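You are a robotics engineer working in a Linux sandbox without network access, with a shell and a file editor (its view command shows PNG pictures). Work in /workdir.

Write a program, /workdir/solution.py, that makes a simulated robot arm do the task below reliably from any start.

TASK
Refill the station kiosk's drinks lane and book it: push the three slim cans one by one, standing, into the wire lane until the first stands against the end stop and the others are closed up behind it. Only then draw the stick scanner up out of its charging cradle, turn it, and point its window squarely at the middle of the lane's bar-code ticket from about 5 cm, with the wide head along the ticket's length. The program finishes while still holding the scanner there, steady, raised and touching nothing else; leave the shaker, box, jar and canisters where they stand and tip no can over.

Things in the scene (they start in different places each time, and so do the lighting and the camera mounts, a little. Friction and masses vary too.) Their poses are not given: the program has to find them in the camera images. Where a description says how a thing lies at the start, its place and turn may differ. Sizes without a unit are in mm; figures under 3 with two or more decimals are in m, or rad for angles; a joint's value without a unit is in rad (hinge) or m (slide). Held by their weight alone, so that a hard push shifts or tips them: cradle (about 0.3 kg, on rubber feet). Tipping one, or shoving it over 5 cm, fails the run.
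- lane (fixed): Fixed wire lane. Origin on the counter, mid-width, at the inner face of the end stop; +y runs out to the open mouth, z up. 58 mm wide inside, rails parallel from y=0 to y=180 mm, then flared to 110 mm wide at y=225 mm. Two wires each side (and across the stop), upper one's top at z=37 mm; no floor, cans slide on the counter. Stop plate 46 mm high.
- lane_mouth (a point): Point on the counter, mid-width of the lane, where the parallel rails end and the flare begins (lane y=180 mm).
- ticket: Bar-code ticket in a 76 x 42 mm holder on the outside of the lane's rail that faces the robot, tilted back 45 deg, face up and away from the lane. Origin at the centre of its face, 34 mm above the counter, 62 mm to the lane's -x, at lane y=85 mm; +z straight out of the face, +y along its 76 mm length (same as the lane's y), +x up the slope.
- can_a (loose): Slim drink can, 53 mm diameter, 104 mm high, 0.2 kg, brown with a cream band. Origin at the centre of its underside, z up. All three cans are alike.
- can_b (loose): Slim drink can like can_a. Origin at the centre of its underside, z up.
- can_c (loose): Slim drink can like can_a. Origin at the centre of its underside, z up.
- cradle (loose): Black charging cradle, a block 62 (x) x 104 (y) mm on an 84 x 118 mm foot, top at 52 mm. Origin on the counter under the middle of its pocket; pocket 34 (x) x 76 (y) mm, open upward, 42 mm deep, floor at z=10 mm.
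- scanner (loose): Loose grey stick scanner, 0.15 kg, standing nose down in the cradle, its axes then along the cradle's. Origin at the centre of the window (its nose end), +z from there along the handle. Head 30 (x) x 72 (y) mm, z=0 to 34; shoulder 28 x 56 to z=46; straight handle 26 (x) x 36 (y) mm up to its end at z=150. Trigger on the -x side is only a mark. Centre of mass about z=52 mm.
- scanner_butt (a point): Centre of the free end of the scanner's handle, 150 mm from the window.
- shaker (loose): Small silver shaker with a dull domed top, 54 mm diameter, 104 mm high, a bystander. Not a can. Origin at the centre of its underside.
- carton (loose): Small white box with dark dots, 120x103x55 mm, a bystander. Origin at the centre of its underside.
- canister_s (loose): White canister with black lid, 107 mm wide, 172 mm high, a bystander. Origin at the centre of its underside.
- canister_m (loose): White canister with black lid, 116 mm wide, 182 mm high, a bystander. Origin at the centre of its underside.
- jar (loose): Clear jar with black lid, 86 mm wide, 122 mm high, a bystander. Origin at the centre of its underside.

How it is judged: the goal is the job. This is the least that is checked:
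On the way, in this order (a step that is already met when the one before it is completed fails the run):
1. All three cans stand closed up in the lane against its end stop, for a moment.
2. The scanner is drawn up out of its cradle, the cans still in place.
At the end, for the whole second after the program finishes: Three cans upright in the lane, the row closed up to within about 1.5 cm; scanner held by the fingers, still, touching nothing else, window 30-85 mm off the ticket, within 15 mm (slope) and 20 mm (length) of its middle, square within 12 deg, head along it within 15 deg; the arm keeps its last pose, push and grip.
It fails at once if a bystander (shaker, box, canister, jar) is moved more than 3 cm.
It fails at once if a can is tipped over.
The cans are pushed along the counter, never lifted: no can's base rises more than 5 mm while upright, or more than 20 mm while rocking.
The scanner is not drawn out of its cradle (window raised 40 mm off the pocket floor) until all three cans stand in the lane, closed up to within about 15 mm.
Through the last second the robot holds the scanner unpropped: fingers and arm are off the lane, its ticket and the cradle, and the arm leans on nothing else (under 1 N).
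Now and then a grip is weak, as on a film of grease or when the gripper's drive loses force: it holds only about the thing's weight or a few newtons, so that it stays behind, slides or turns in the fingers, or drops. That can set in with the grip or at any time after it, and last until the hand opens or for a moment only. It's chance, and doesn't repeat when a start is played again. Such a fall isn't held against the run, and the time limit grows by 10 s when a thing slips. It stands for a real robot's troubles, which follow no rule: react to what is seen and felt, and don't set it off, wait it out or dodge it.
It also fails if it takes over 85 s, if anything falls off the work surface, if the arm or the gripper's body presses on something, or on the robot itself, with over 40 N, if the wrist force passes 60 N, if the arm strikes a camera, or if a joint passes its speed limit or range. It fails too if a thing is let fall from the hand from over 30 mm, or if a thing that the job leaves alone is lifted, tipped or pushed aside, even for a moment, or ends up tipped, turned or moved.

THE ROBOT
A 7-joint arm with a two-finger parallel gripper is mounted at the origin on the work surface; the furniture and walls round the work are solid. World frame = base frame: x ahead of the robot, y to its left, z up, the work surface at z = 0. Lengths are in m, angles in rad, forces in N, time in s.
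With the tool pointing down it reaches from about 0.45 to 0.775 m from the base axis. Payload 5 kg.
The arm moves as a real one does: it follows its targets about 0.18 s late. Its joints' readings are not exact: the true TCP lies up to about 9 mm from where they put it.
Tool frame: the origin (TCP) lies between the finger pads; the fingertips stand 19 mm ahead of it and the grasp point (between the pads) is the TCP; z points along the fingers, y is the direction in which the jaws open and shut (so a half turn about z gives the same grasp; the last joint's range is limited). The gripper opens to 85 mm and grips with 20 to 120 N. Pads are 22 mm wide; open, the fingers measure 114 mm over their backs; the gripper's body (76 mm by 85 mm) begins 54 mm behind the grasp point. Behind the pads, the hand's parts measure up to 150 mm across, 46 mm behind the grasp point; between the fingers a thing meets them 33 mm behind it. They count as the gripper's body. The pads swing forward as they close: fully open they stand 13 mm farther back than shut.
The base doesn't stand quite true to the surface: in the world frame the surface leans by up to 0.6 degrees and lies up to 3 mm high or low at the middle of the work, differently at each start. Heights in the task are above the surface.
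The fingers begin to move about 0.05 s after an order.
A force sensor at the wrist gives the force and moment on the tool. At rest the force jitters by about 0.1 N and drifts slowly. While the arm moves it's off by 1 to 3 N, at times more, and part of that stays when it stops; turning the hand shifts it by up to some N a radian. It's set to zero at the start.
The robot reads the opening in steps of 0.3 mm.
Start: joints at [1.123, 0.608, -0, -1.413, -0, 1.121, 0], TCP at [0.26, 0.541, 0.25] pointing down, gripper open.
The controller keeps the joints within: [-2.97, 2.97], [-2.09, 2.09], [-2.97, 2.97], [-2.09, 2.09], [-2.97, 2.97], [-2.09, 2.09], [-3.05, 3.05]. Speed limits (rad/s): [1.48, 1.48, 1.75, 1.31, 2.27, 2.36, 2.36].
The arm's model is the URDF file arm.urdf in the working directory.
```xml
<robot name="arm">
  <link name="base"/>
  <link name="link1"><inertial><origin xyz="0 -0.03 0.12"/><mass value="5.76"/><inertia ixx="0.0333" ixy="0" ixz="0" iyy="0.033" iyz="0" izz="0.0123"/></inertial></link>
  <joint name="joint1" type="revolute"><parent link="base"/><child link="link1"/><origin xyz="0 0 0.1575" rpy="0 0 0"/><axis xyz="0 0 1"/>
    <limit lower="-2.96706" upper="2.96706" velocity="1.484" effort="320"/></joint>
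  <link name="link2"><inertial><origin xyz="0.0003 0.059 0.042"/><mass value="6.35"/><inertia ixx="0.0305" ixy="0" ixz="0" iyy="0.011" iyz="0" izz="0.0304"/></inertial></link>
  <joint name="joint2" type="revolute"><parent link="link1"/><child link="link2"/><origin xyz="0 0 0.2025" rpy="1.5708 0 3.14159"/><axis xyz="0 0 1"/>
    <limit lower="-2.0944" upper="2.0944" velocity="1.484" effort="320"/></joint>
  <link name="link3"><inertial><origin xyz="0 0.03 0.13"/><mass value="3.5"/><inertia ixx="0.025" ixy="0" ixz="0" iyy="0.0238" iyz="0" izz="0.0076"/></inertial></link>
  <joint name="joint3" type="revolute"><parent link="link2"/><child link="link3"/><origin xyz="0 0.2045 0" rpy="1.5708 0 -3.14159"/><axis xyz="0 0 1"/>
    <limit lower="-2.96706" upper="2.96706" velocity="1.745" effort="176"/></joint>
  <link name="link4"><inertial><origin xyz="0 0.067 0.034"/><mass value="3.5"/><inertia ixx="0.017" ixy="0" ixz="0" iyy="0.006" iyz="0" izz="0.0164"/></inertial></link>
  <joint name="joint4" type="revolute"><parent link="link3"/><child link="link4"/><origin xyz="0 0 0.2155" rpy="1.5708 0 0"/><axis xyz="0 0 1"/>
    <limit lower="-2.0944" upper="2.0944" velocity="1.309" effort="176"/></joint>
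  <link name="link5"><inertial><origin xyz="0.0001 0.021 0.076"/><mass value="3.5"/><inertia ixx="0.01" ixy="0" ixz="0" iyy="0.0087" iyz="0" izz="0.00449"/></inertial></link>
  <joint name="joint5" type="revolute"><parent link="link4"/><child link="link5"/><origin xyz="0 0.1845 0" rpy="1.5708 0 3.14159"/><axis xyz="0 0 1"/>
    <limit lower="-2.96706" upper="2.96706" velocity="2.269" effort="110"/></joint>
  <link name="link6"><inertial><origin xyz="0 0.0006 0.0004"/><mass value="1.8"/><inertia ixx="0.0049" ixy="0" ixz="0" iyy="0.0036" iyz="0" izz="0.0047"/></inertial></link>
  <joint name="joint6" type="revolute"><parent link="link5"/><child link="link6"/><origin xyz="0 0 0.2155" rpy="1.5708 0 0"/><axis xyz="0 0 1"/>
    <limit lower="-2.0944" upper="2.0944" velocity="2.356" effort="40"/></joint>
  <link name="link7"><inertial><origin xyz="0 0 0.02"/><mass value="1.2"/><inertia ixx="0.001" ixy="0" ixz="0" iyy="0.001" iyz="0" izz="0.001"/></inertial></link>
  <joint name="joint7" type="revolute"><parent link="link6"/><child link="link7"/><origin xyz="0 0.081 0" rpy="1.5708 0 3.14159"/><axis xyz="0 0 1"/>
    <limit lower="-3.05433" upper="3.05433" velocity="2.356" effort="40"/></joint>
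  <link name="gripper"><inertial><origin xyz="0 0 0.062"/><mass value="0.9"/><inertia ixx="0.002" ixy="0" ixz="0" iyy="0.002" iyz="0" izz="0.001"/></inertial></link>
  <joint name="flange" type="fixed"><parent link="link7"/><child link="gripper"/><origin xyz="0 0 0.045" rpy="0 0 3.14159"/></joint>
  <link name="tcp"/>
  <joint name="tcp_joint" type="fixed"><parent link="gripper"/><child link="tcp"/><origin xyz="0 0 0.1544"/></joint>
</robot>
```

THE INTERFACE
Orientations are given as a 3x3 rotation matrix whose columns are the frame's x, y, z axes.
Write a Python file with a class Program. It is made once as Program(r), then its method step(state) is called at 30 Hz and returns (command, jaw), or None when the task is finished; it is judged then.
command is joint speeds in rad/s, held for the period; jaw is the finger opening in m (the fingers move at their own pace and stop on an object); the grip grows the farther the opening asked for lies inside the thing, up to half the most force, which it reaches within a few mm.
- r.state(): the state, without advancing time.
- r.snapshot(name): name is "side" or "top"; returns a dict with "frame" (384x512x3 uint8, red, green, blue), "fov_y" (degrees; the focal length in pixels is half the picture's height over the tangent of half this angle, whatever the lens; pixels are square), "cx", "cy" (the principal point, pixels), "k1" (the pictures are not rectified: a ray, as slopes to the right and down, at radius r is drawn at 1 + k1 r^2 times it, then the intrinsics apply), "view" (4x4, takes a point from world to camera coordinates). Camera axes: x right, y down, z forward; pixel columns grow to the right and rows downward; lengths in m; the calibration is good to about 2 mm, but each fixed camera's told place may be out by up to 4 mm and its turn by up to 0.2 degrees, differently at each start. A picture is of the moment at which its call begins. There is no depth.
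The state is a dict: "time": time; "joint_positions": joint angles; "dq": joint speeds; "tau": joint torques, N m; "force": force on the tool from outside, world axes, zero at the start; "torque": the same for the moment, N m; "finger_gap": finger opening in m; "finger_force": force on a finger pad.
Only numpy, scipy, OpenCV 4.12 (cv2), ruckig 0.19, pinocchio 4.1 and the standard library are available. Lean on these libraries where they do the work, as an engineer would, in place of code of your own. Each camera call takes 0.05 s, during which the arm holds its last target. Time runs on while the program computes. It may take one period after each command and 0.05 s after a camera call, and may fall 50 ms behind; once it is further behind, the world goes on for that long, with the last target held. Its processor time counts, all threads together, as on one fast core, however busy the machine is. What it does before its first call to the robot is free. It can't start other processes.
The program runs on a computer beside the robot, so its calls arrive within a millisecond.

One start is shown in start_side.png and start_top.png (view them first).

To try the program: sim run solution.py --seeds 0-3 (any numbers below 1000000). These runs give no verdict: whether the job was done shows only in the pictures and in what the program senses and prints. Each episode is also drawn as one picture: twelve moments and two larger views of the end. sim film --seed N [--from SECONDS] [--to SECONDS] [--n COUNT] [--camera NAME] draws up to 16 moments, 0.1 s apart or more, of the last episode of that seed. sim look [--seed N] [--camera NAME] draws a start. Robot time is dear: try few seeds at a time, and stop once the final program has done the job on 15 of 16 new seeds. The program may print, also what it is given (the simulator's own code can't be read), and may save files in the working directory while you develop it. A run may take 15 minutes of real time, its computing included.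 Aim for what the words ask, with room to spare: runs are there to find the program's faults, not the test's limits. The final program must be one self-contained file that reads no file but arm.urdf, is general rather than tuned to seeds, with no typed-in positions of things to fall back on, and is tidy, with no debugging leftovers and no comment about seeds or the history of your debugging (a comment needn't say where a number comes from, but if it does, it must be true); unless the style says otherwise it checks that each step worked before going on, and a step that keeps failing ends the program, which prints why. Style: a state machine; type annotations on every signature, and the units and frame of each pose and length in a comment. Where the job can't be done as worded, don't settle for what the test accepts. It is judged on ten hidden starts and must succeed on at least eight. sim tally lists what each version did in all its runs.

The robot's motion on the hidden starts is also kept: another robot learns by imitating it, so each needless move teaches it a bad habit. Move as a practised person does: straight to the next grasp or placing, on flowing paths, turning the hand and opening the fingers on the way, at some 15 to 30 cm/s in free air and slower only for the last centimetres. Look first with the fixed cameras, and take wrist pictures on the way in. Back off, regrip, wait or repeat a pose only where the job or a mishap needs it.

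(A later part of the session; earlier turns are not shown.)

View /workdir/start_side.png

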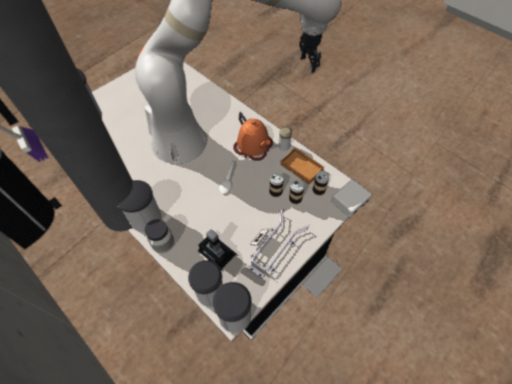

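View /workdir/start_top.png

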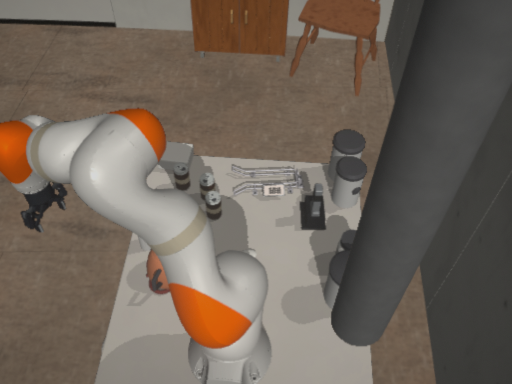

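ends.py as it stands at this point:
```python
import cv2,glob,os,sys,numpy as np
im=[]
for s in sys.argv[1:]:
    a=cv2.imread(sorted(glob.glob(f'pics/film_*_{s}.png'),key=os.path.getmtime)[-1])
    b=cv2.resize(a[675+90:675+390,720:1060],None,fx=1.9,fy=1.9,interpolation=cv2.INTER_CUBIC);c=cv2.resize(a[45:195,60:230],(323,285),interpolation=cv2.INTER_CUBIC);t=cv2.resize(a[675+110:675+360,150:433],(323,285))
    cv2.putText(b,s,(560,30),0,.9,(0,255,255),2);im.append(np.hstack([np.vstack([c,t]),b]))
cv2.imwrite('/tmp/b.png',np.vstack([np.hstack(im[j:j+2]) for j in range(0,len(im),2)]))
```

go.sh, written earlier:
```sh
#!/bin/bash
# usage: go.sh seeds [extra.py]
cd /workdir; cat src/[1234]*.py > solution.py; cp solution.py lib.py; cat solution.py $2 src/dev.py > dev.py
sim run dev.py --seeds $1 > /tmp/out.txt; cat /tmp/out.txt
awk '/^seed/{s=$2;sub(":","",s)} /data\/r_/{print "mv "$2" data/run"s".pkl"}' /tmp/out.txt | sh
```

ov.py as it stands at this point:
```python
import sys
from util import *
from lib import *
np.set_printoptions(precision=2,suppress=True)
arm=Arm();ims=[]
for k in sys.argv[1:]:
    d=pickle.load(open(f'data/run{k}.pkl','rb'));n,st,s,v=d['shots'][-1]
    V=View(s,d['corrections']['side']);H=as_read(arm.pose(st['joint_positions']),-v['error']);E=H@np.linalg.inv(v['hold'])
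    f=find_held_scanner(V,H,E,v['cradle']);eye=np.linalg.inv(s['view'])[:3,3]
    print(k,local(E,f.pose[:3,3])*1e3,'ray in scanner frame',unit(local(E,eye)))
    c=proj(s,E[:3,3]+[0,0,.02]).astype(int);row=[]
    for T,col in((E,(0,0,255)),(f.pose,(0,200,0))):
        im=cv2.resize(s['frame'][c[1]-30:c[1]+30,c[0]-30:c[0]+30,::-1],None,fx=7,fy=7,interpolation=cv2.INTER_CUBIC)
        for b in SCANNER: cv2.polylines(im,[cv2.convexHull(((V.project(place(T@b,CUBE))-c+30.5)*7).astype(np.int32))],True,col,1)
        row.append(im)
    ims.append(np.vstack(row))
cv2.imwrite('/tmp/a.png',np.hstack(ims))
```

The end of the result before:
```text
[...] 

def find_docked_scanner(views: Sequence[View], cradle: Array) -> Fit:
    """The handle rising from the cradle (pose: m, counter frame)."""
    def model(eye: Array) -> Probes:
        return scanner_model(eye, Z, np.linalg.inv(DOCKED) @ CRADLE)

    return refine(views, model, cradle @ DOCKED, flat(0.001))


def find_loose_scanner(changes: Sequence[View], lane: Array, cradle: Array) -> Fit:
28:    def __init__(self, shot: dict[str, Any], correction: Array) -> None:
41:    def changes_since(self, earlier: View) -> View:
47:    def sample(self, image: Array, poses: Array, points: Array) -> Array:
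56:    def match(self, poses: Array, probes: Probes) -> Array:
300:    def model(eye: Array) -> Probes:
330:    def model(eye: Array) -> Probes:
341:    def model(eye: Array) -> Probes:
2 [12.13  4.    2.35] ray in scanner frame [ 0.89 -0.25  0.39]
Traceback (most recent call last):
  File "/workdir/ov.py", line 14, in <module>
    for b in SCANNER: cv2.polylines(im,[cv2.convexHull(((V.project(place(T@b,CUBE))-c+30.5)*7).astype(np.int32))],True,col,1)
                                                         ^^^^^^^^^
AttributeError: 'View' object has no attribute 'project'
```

```bash
cd /workdir && sed -n 28,40p src/2_vision.py; sed -i "s/V.project(place(T@b,CUBE))/np.array([proj(s,p+d['corrections']['side']) for p in place(T@b,CUBE)])/" ov.py; python ov.py 2 4 15 102
```

View /tmp/a.png

```text
    def __init__(self, shot: dict[str, Any], correction: Array) -> None:
        # correction: m, from the camera's told place to its place in the counter frame
        self.view = np.asarray(shot["view"]) @ shift(-correction)  # counter to camera frame, m
        self.eye = np.linalg.inv(self.view)[:3, 3]  # m, counter frame
        grey = cv2.transform(shot["frame"].astype(np.float32), np.full((1, 3), 1 / 3))
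        black, white = map(float, np.percentile(grey[::4, ::4], [0.5, 95]))
        self.image = cv2.resize((grey - black) / (white - black), None, fx=self.ZOOM, fy=self.ZOOM,
                                interpolation=cv2.INTER_CUBIC)
        self.colours = cv2.resize(np.ascontiguousarray(shot["frame"]), None, fx=self.ZOOM, fy=self.ZOOM)
        self.focal = float(len(self.image) / 2 / np.tan(np.radians(shot["fov_y"]) / 2))  # pixels
        self.centre = [float((shot[key] + 0.5) * self.ZOOM - 0.5) for key in ("cx", "cy")]  # pixels
        self.k1 = float(shot["k1"])

2 [12.13  4.    2.35] ray in scanner frame [ 0.89 -0.25  0.39]
4 [ 4. -4.  0.] ray in scanner frame [ 0.9  -0.21  0.39]
15 [4. 0. 0.] ray in scanner frame [ 0.88 -0.3   0.35]
102 [-0.  4. -4.] ray in scanner frame [ 0.87 -0.3   0.38]
```

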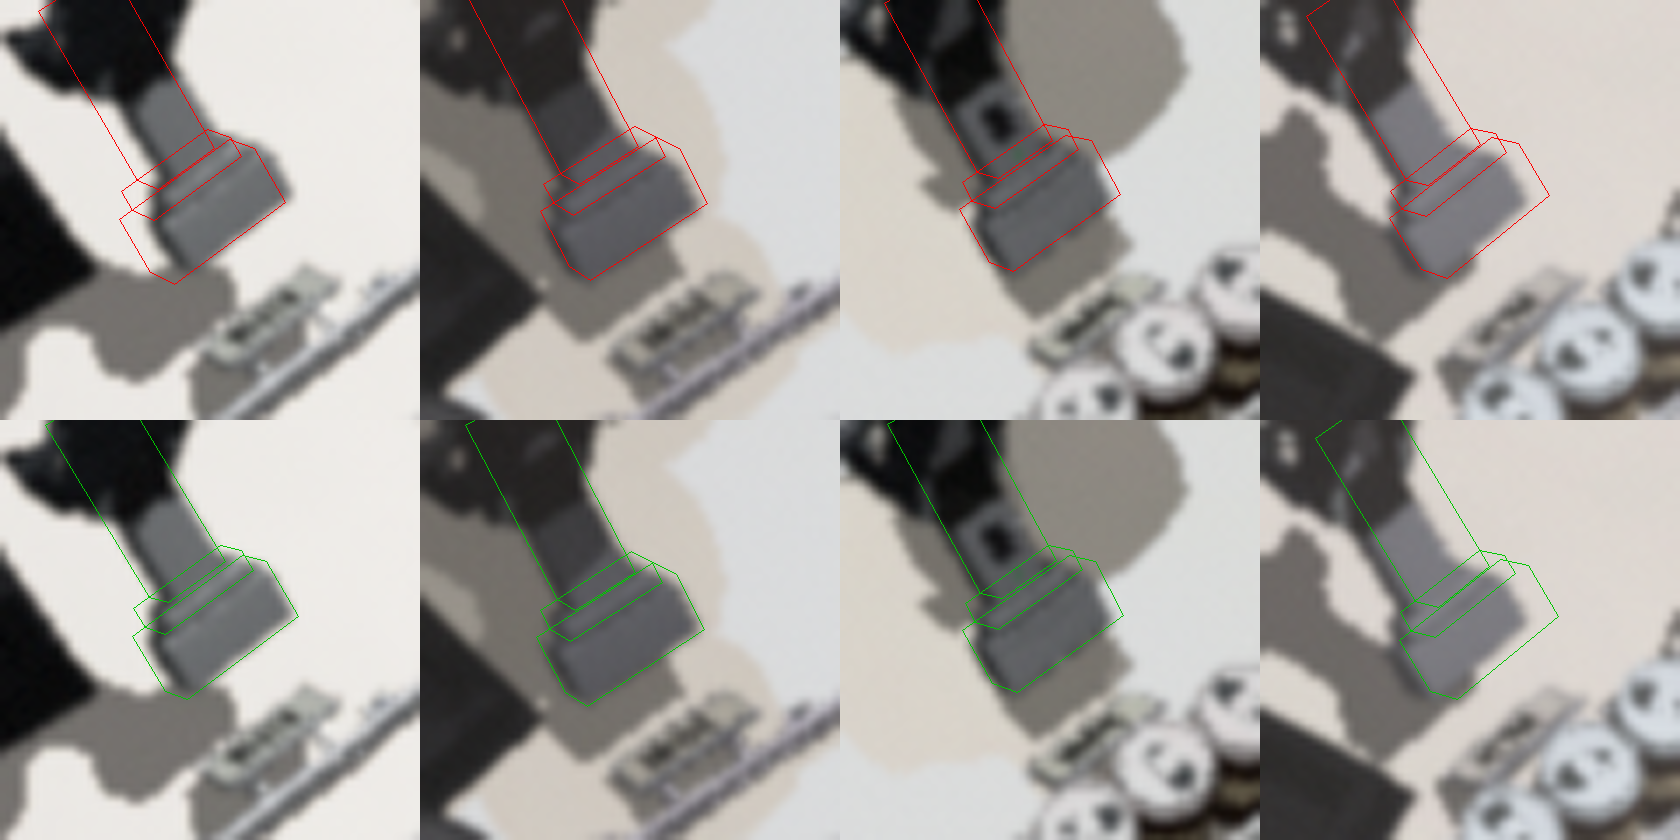

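```bash
cd /workdir && cat src/[1234]*.py > solution.py && python - <<'EOF'
import ast,re
s=open('solution.py').read();t=ast.parse(s)
for n in ast.walk(t):
    if isinstance(n,ast.FunctionDef) and (n.returns is None or any(a.annotation is None and a.arg!='self' for a in n.args.args)): print('untyped',n.name)
names={n.id for n in ast.walk(t) if isinstance(n,ast.Name)}|{n.name for n in ast.walk(t) if isinstance(n,(ast.FunctionDef,ast.ClassDef))}
print('unused',[n for n in names if len(re.findall(r'\b%s\b'%n,s))<2], 'longest',max(map(len,s.splitlines())), re.findall(r'.*(?:seed|pickle|open\(|debug).*',s))
EOF
sim run solution.py --seeds 200-205 --film; python ends.py 200 201 202 203 204 205
```

View /tmp/b.png

```text
unused ['Program', 'Exception'] longest 110 []
seed 200: ran (25.16 s, 0.78 s of it while the program computed)
  peaks (forces smoothed over 0.04 s; joint_speed as a share of its limit): {'wrist_N': 7.41, 'joint_speed': 0.71}
  printed:
    Done: the lane is full and the scanner is aimed at its ticket.
seed 201: ran (27.71 s, 0.62 s of it while the program computed)
  peaks (forces smoothed over 0.04 s; joint_speed as a share of its limit): {'wrist_N': 5.5, 'joint_speed': 0.68}
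  printed:
    Done: the lane is full and the scanner is aimed at its ticket.
seed 202: ran (24.87 s, 0.76 s of it while the program computed)
  peaks (forces smoothed over 0.04 s; joint_speed as a share of its limit): {'wrist_N': 9.32, 'joint_speed': 0.77}
  printed:
    Done: the lane is full and the scanner is aimed at its ticket.
seed 203: ran (25.47 s, 0.78 s of it while the program computed)
  peaks (forces smoothed over 0.04 s; joint_speed as a share of its limit): {'wrist_N': 10.06, 'joint_speed': 0.58}
  printed:
    Done: the lane is full and the scanner is aimed at its ticket.
seed 204: ran (25.77 s, 0.68 s of it while the program computed)
  peaks (forces smoothed over 0.04 s; joint_speed as a share of its limit): {'wrist_N': 8.61, 'joint_speed': 0.7}
  printed:
    Done: the lane is full and the scanner is aimed at its ticket.
seed 205: ran (26.25 s, 0.5 s of it while the program computed)
  peaks (forces smoothed over 0.04 s; joint_speed as a share of its limit): {'wrist_N': 6.5, 'joint_speed': 0.68}
  printed:
    Done: the lane is full and the scanner is aimed at its ticket.
seed 200 drawn, picture: /workdir/pics/film_85_200.png
seed 201 drawn, picture: /workdir/pics/film_85_201.png
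seed 202 drawn, picture: /workdir/pics/film_85_202.png
seed 203 drawn, picture: /workdir/pics/film_85_203.png
seed 204 drawn, picture: /workdir/pics/film_85_204.png
seed 205 drawn, picture: /workdir/pics/film_85_205.png
6 run
```

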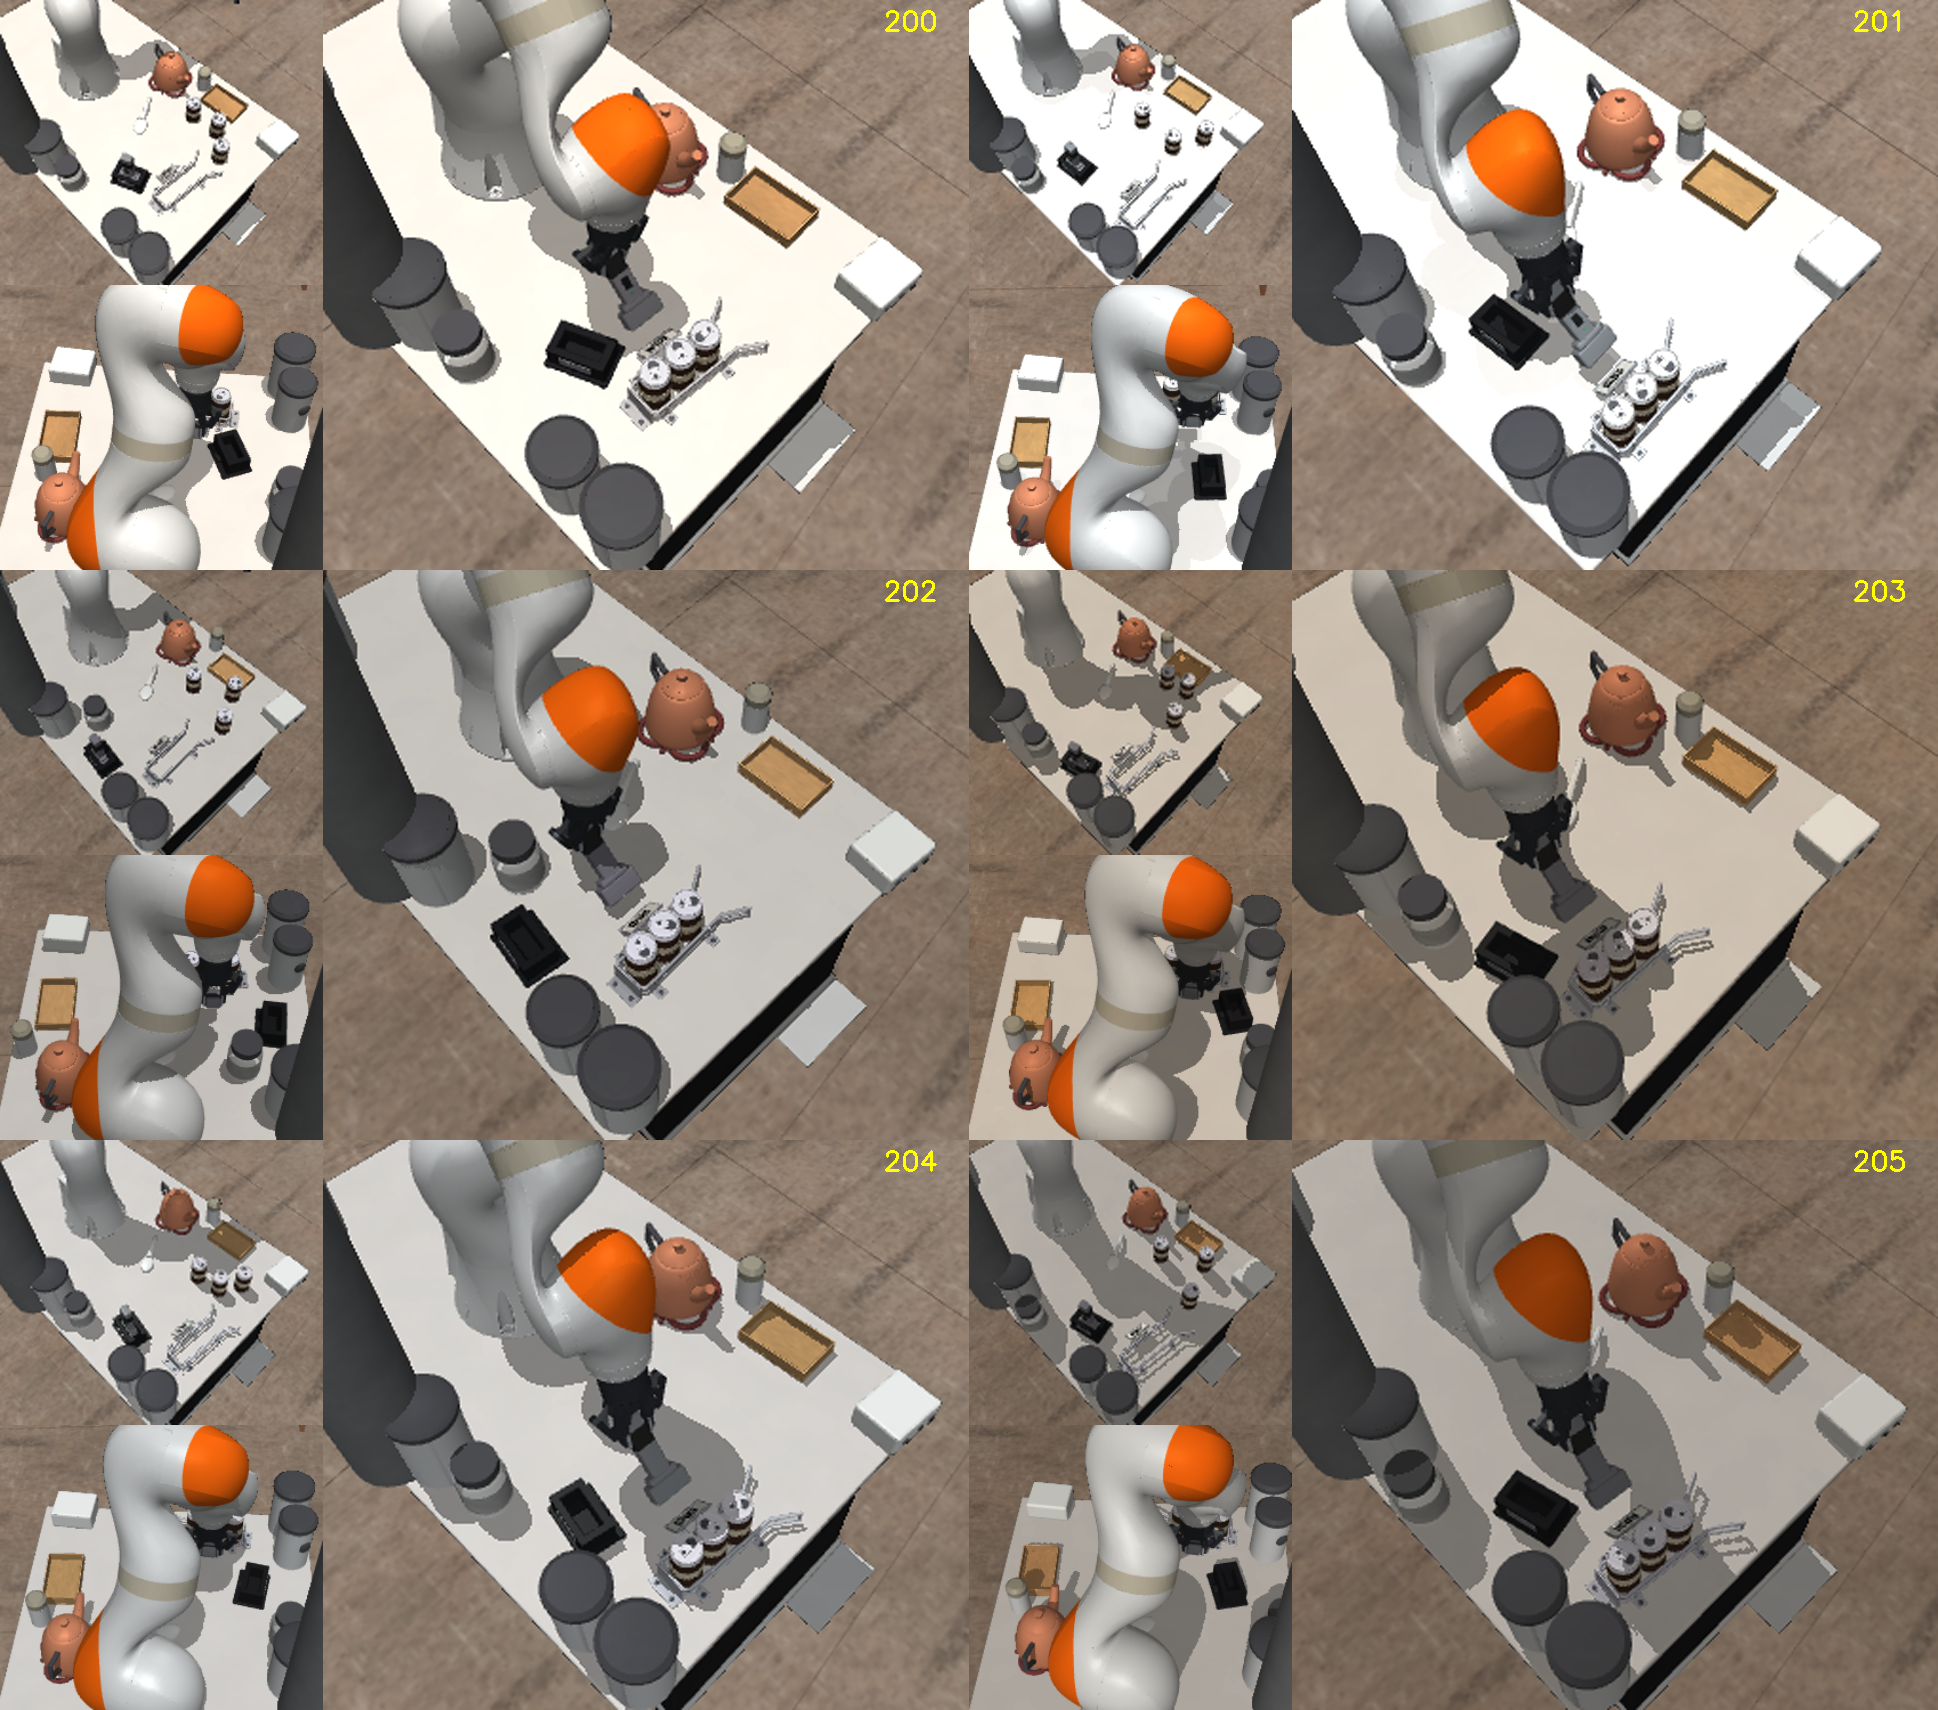

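```bash
cd /workdir && sim run solution.py --seeds 206-211 --film; python ends.py 206 207 208 209 210 211
```

View /tmp/b.png

```text
seed 206: ran (25.47 s, 0.82 s of it while the program computed)
  peaks (forces smoothed over 0.04 s; joint_speed as a share of its limit): {'wrist_N': 9.56, 'joint_speed': 0.69}
  printed:
    Done: the lane is full and the scanner is aimed at its ticket.
seed 207: ran (26.66 s, 0.74 s of it while the program computed)
  peaks (forces smoothed over 0.04 s; joint_speed as a share of its limit): {'wrist_N': 7.13, 'joint_speed': 0.71}
  printed:
    Done: the lane is full and the scanner is aimed at its ticket.
seed 208: ran (44.05 s, 4.53 s of it while the program computed)
  peaks (forces smoothed over 0.04 s; joint_speed as a share of its limit): {'wrist_N': 7.8, 'joint_speed': 0.62}
  printed:
    23.6 s: the scanner has slipped in the fingers; going to SET_DOWN.
    Done: the lane is full and the scanner is aimed at its ticket.
seed 209: ran (28.86 s, 0.69 s of it while the program computed)
  peaks (forces smoothed over 0.04 s; joint_speed as a share of its limit): {'wrist_N': 9.1, 'joint_speed': 0.67}
  printed:
    22.1 s: the grip gave way; going to CHECK_HOLD.
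    22.4 s: the scanner has slipped in the fingers; going to SET_DOWN.
    Done: the lane is full and the scanner is aimed at its ticket.
seed 210: ran (23.87 s, 0.75 s of it while the program computed)
  peaks (forces smoothed over 0.04 s; joint_speed as a share of its limit): {'wrist_N': 7.36, 'joint_speed': 0.62}
  printed:
    Done: the lane is full and the scanner is aimed at its ticket.
seed 211: ran (27.17 s, 0.76 s of it while the program computed)
  peaks (forces smoothed over 0.04 s; joint_speed as a share of its limit): {'wrist_N': 8.38, 'joint_speed': 0.72}
  printed:
    Done: the lane is full and the scanner is aimed at its ticket.
seed 206 drawn, picture: /workdir/pics/film_91_206.png
seed 207 drawn, picture: /workdir/pics/film_91_207.png
seed 208 drawn, picture: /workdir/pics/film_91_208.png
seed 209 drawn, picture: /workdir/pics/film_91_209.png
seed 210 drawn, picture: /workdir/pics/film_91_210.png
seed 211 drawn, picture: /workdir/pics/film_91_211.png
6 run
```

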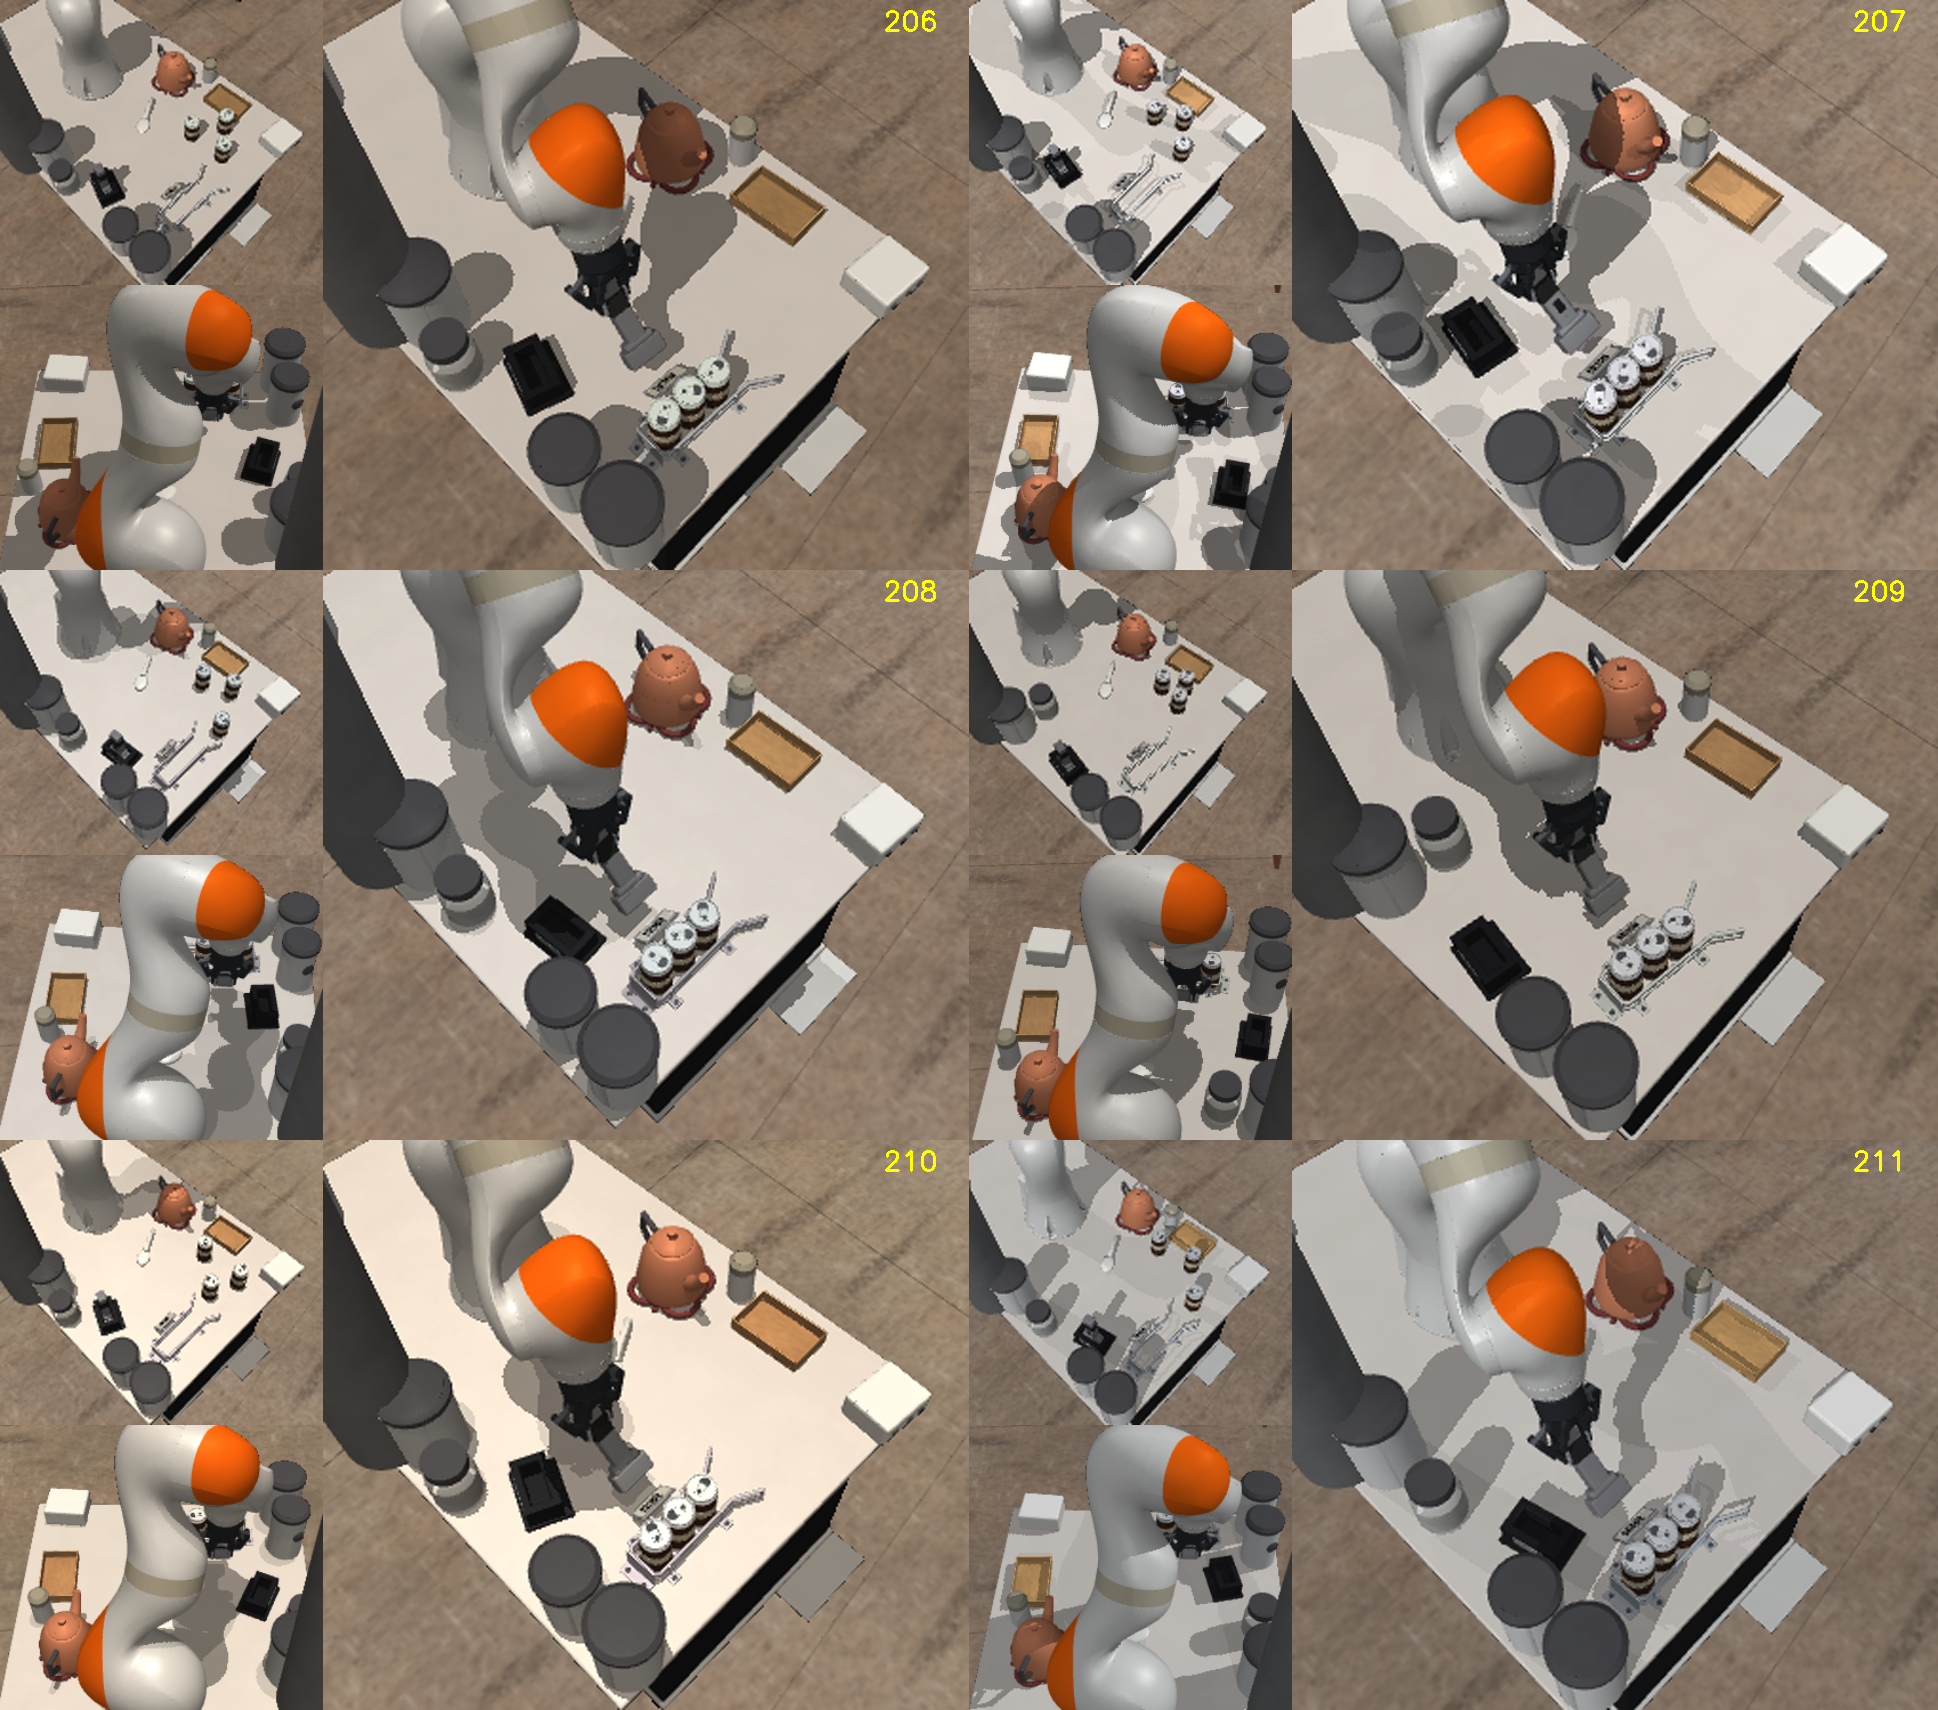

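```bash
cd /workdir && cat ends.py; a=$(sim film --seed 208 --from 23.4 --to 43.9 --n 2 --camera side | cut -d' ' -f2); echo $a; python - "$a" <<'EOF'
import cv2,sys,numpy as np
im=cv2.imread(sys.argv[1]);print(im.shape)
b=cv2.imread('/tmp/b.png')
z=np.hstack([cv2.resize(b[y:y+170,x:x+200],None,fx=4,fy=4,interpolation=cv2.INTER_CUBIC) for x,y in((600,310),(1540,295))])
im=cv2.resize(im,None,fx=1600/im.shape[1],fy=1600/im.shape[1],interpolation=cv2.INTER_CUBIC)
cv2.imwrite('/tmp/a.png',np.vstack([im,z]))
EOF
cp /tmp/a.png /tmp/c.png; bash go.sh 208
```

View /tmp/c.png

```text
import cv2,glob,os,sys,numpy as np
im=[]
for s in sys.argv[1:]:
    a=cv2.imread(sorted(glob.glob(f'pics/film_*_{s}.png'),key=os.path.getmtime)[-1])
    b=cv2.resize(a[675+90:675+390,720:1060],None,fx=1.9,fy=1.9,interpolation=cv2.INTER_CUBIC);c=cv2.resize(a[45:195,60:230],(323,285),interpolation=cv2.INTER_CUBIC);t=cv2.resize(a[675+110:675+360,150:433],(323,285))
    cv2.putText(b,s,(560,30),0,.9,(0,255,255),2);im.append(np.hstack([np.vstack([c,t]),b]))
cv2.imwrite('/tmp/b.png',np.vstack([np.hstack(im[j:j+2]) for j in range(0,len(im),2)]))
/workdir/pics/part_4_208.png
(450, 1200, 3)
seed 208: ran (24.91 s, 0.72 s of it while the program computed)
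  peaks (forces smoothed over 0.04 s; joint_speed as a share of its limit): {'wrist_N': 7.85, 'joint_speed': 0.62}
  printed:
    error [ 1.7 -1.5  0.5]
    can 0.36 [1.5 3. ]; error [ 0.1 -4.4  0.5]
    can 0.39 [-1.1 -0.4]; can 0.55 [-0.7  0.4]; can 0.50 [-0.7  1.5]; held 0.63 [-4.  0.  2.] 0 deg
    Done: the lane is full and the scanner is aimed at its ticket.
    knocks ['17.6s 9N']
    23.6 data/r_3270198.pkl
seed 208 drawn, picture: /workdir/pics/film_92_208.png
1 run
```

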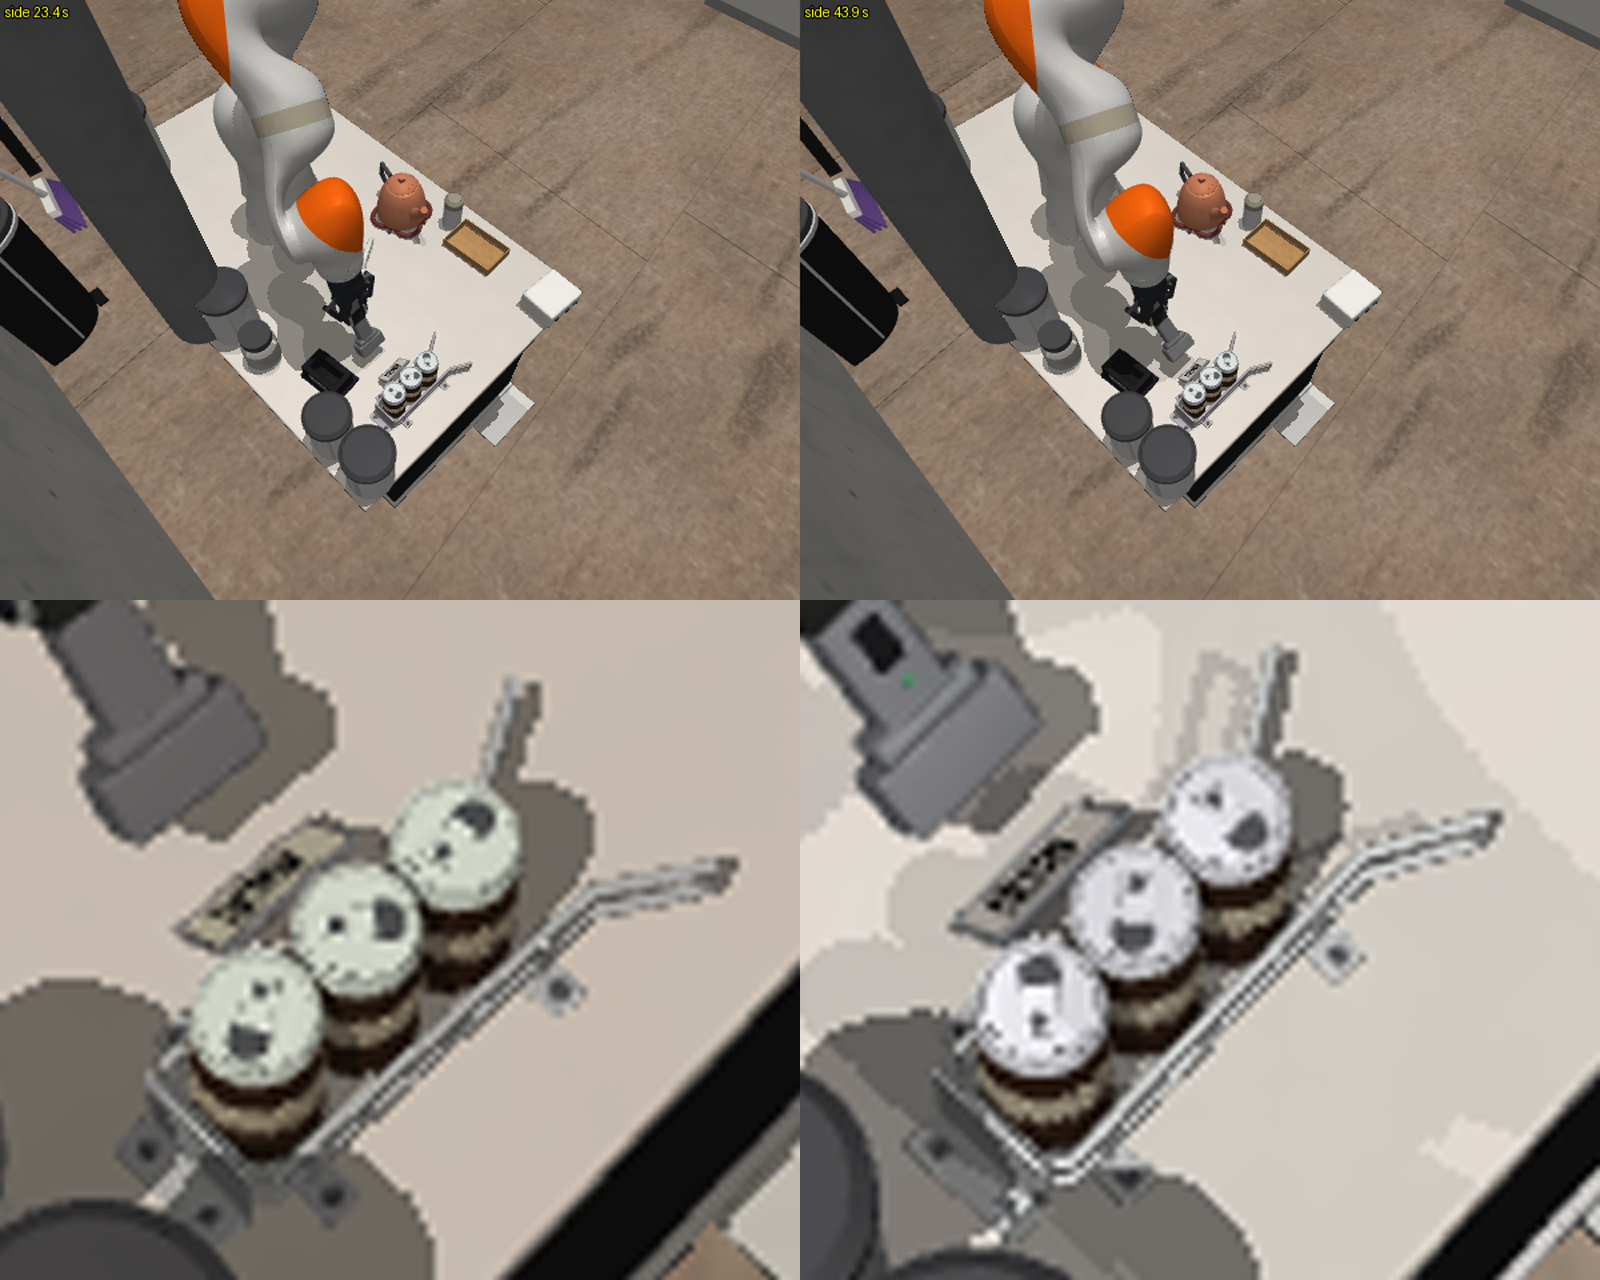

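```bash
cd /workdir && sim run solution.py --seeds 212-215 --film; python ends.py 212 213 214 215; sim tally | tail -8
```

View /tmp/b.png

```text
seed 212: ran (25.78 s, 0.73 s of it while the program computed)
  peaks (forces smoothed over 0.04 s; joint_speed as a share of its limit): {'wrist_N': 7.74, 'joint_speed': 0.6}
  printed:
    Done: the lane is full and the scanner is aimed at its ticket.
seed 213: ran (27.35 s, 0.63 s of it while the program computed)
  peaks (forces smoothed over 0.04 s; joint_speed as a share of its limit): {'wrist_N': 9.19, 'joint_speed': 0.68}
  printed:
    Done: the lane is full and the scanner is aimed at its ticket.
seed 214: ran (26.84 s, 0.82 s of it while the program computed)
  peaks (forces smoothed over 0.04 s; joint_speed as a share of its limit): {'wrist_N': 7.97, 'joint_speed': 0.67}
  printed:
    Done: the lane is full and the scanner is aimed at its ticket.
seed 215: ran (25.11 s, 0.62 s of it while the program computed)
  peaks (forces smoothed over 0.04 s; joint_speed as a share of its limit): {'wrist_N': 7.48, 'joint_speed': 0.69}
  printed:
    Done: the lane is full and the scanner is aimed at its ticket.
seed 212 drawn, picture: /workdir/pics/film_96_212.png
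seed 213 drawn, picture: /workdir/pics/film_96_213.png
seed 214 drawn, picture: /workdir/pics/film_96_214.png
seed 215 drawn, picture: /workdir/pics/film_96_215.png
4 run
version 8, dev.py: 1 runs, on seeds 5; peak wrist force 7 N, highest fall 52 mm, largest shift of a thing to be left alone 0 mm
version 9, dev.py: 3 runs, on seeds 15,20,29; peak wrist force 9 N, highest fall 0 mm, largest shift of a thing to be left alone 0 mm
version 10, solution.py: 6 runs, on seeds 100-105; peak wrist force 27 N, highest fall 0 mm, largest shift of a thing to be left alone 0 mm
version 11, dev.py: 2 runs, on seeds 102,105; peak wrist force 28 N, highest fall 0 mm, largest shift of a thing to be left alone 0 mm
version 12, dev.py: 3 runs, on seeds 15,29,102; peak wrist force 16 N, highest fall 0 mm, largest shift of a thing to be left alone 0 mm
version 13, dev.py: 2 runs, on seeds 15,208; peak wrist force 13 N, highest fall 0 mm, largest shift of a thing to be left alone 0 mm
version 14, dev.py: 3 runs, on seeds 1-2,4; peak wrist force 6 N, highest fall 0 mm, largest shift of a thing to be left alone 0 mm
version 15, solution.py as it stands: 16 runs, on seeds 200-215; peak wrist force 10 N, highest fall 0 mm, largest shift of a thing to be left alone 0 mm
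```

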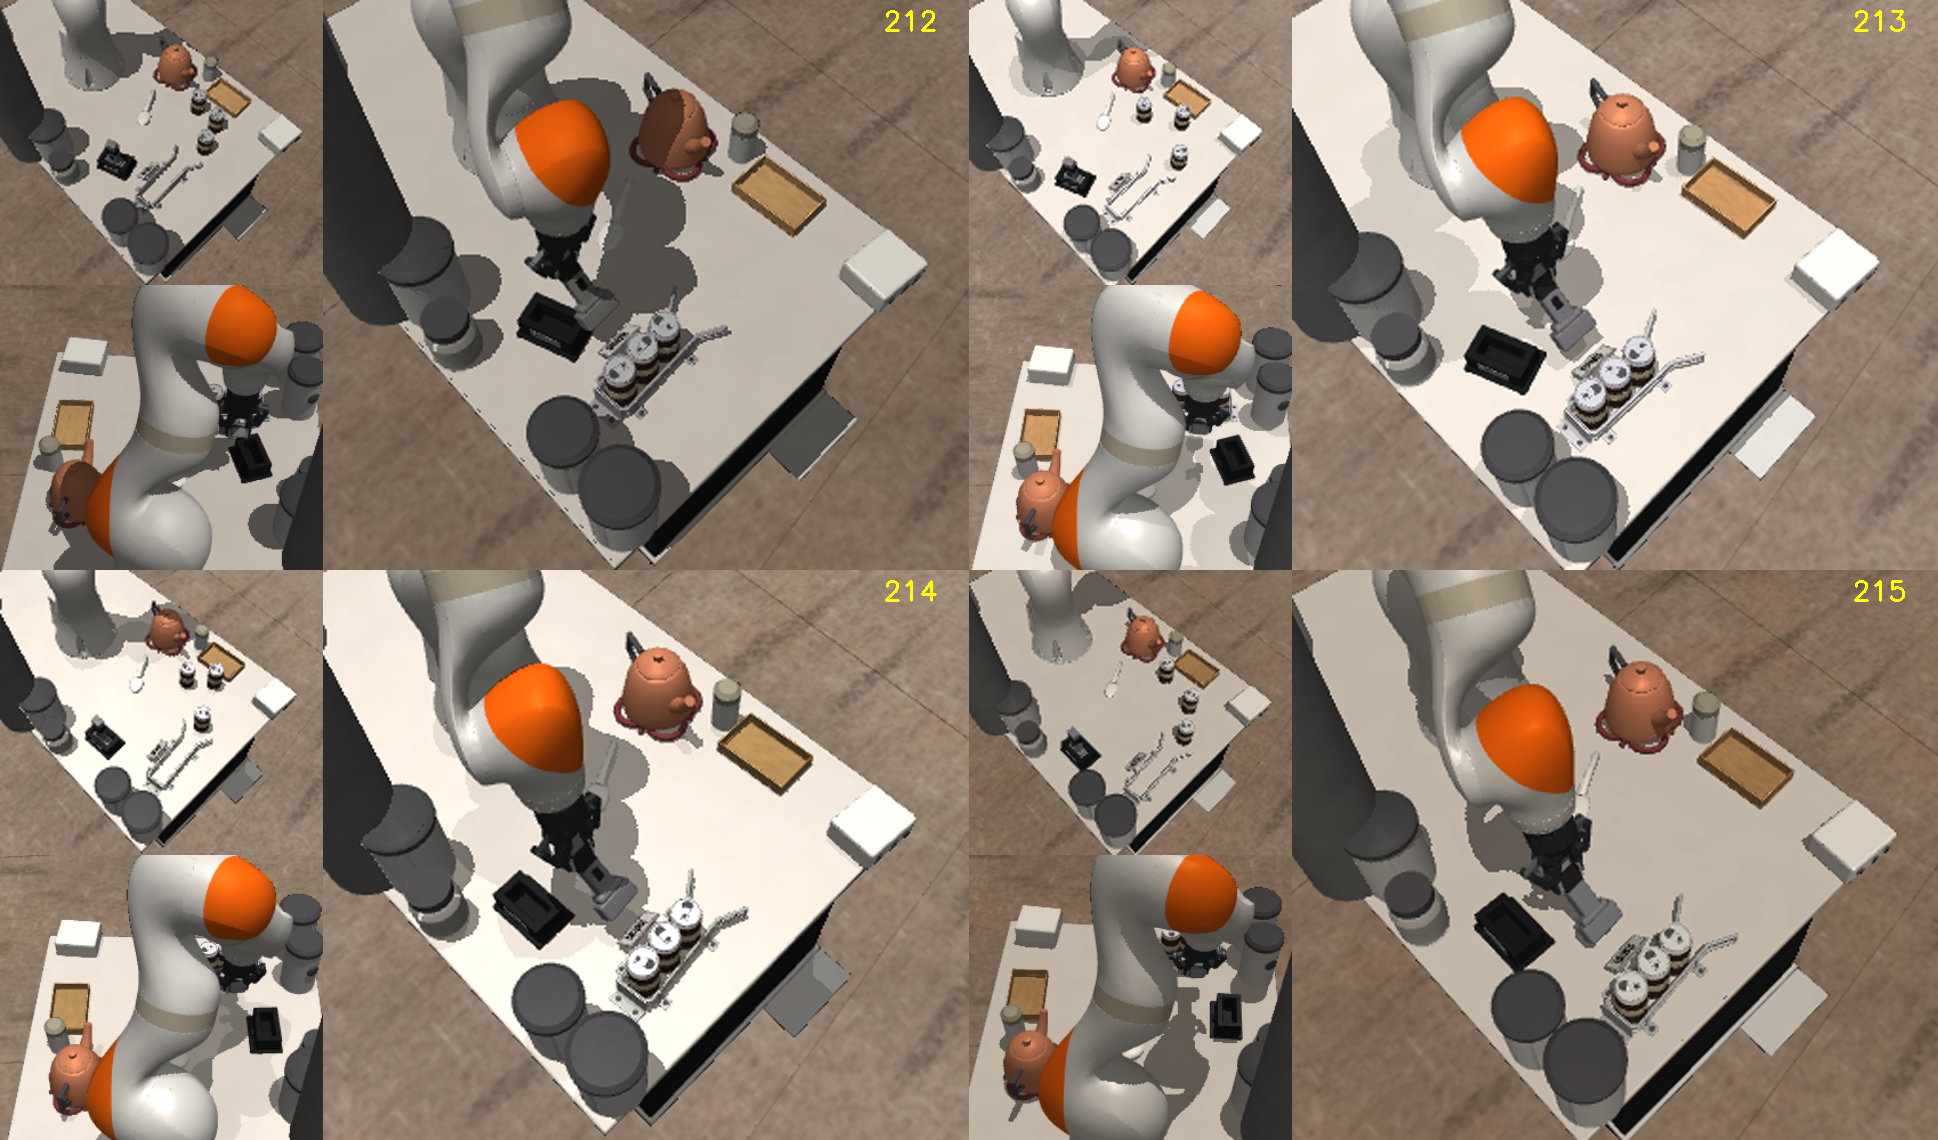

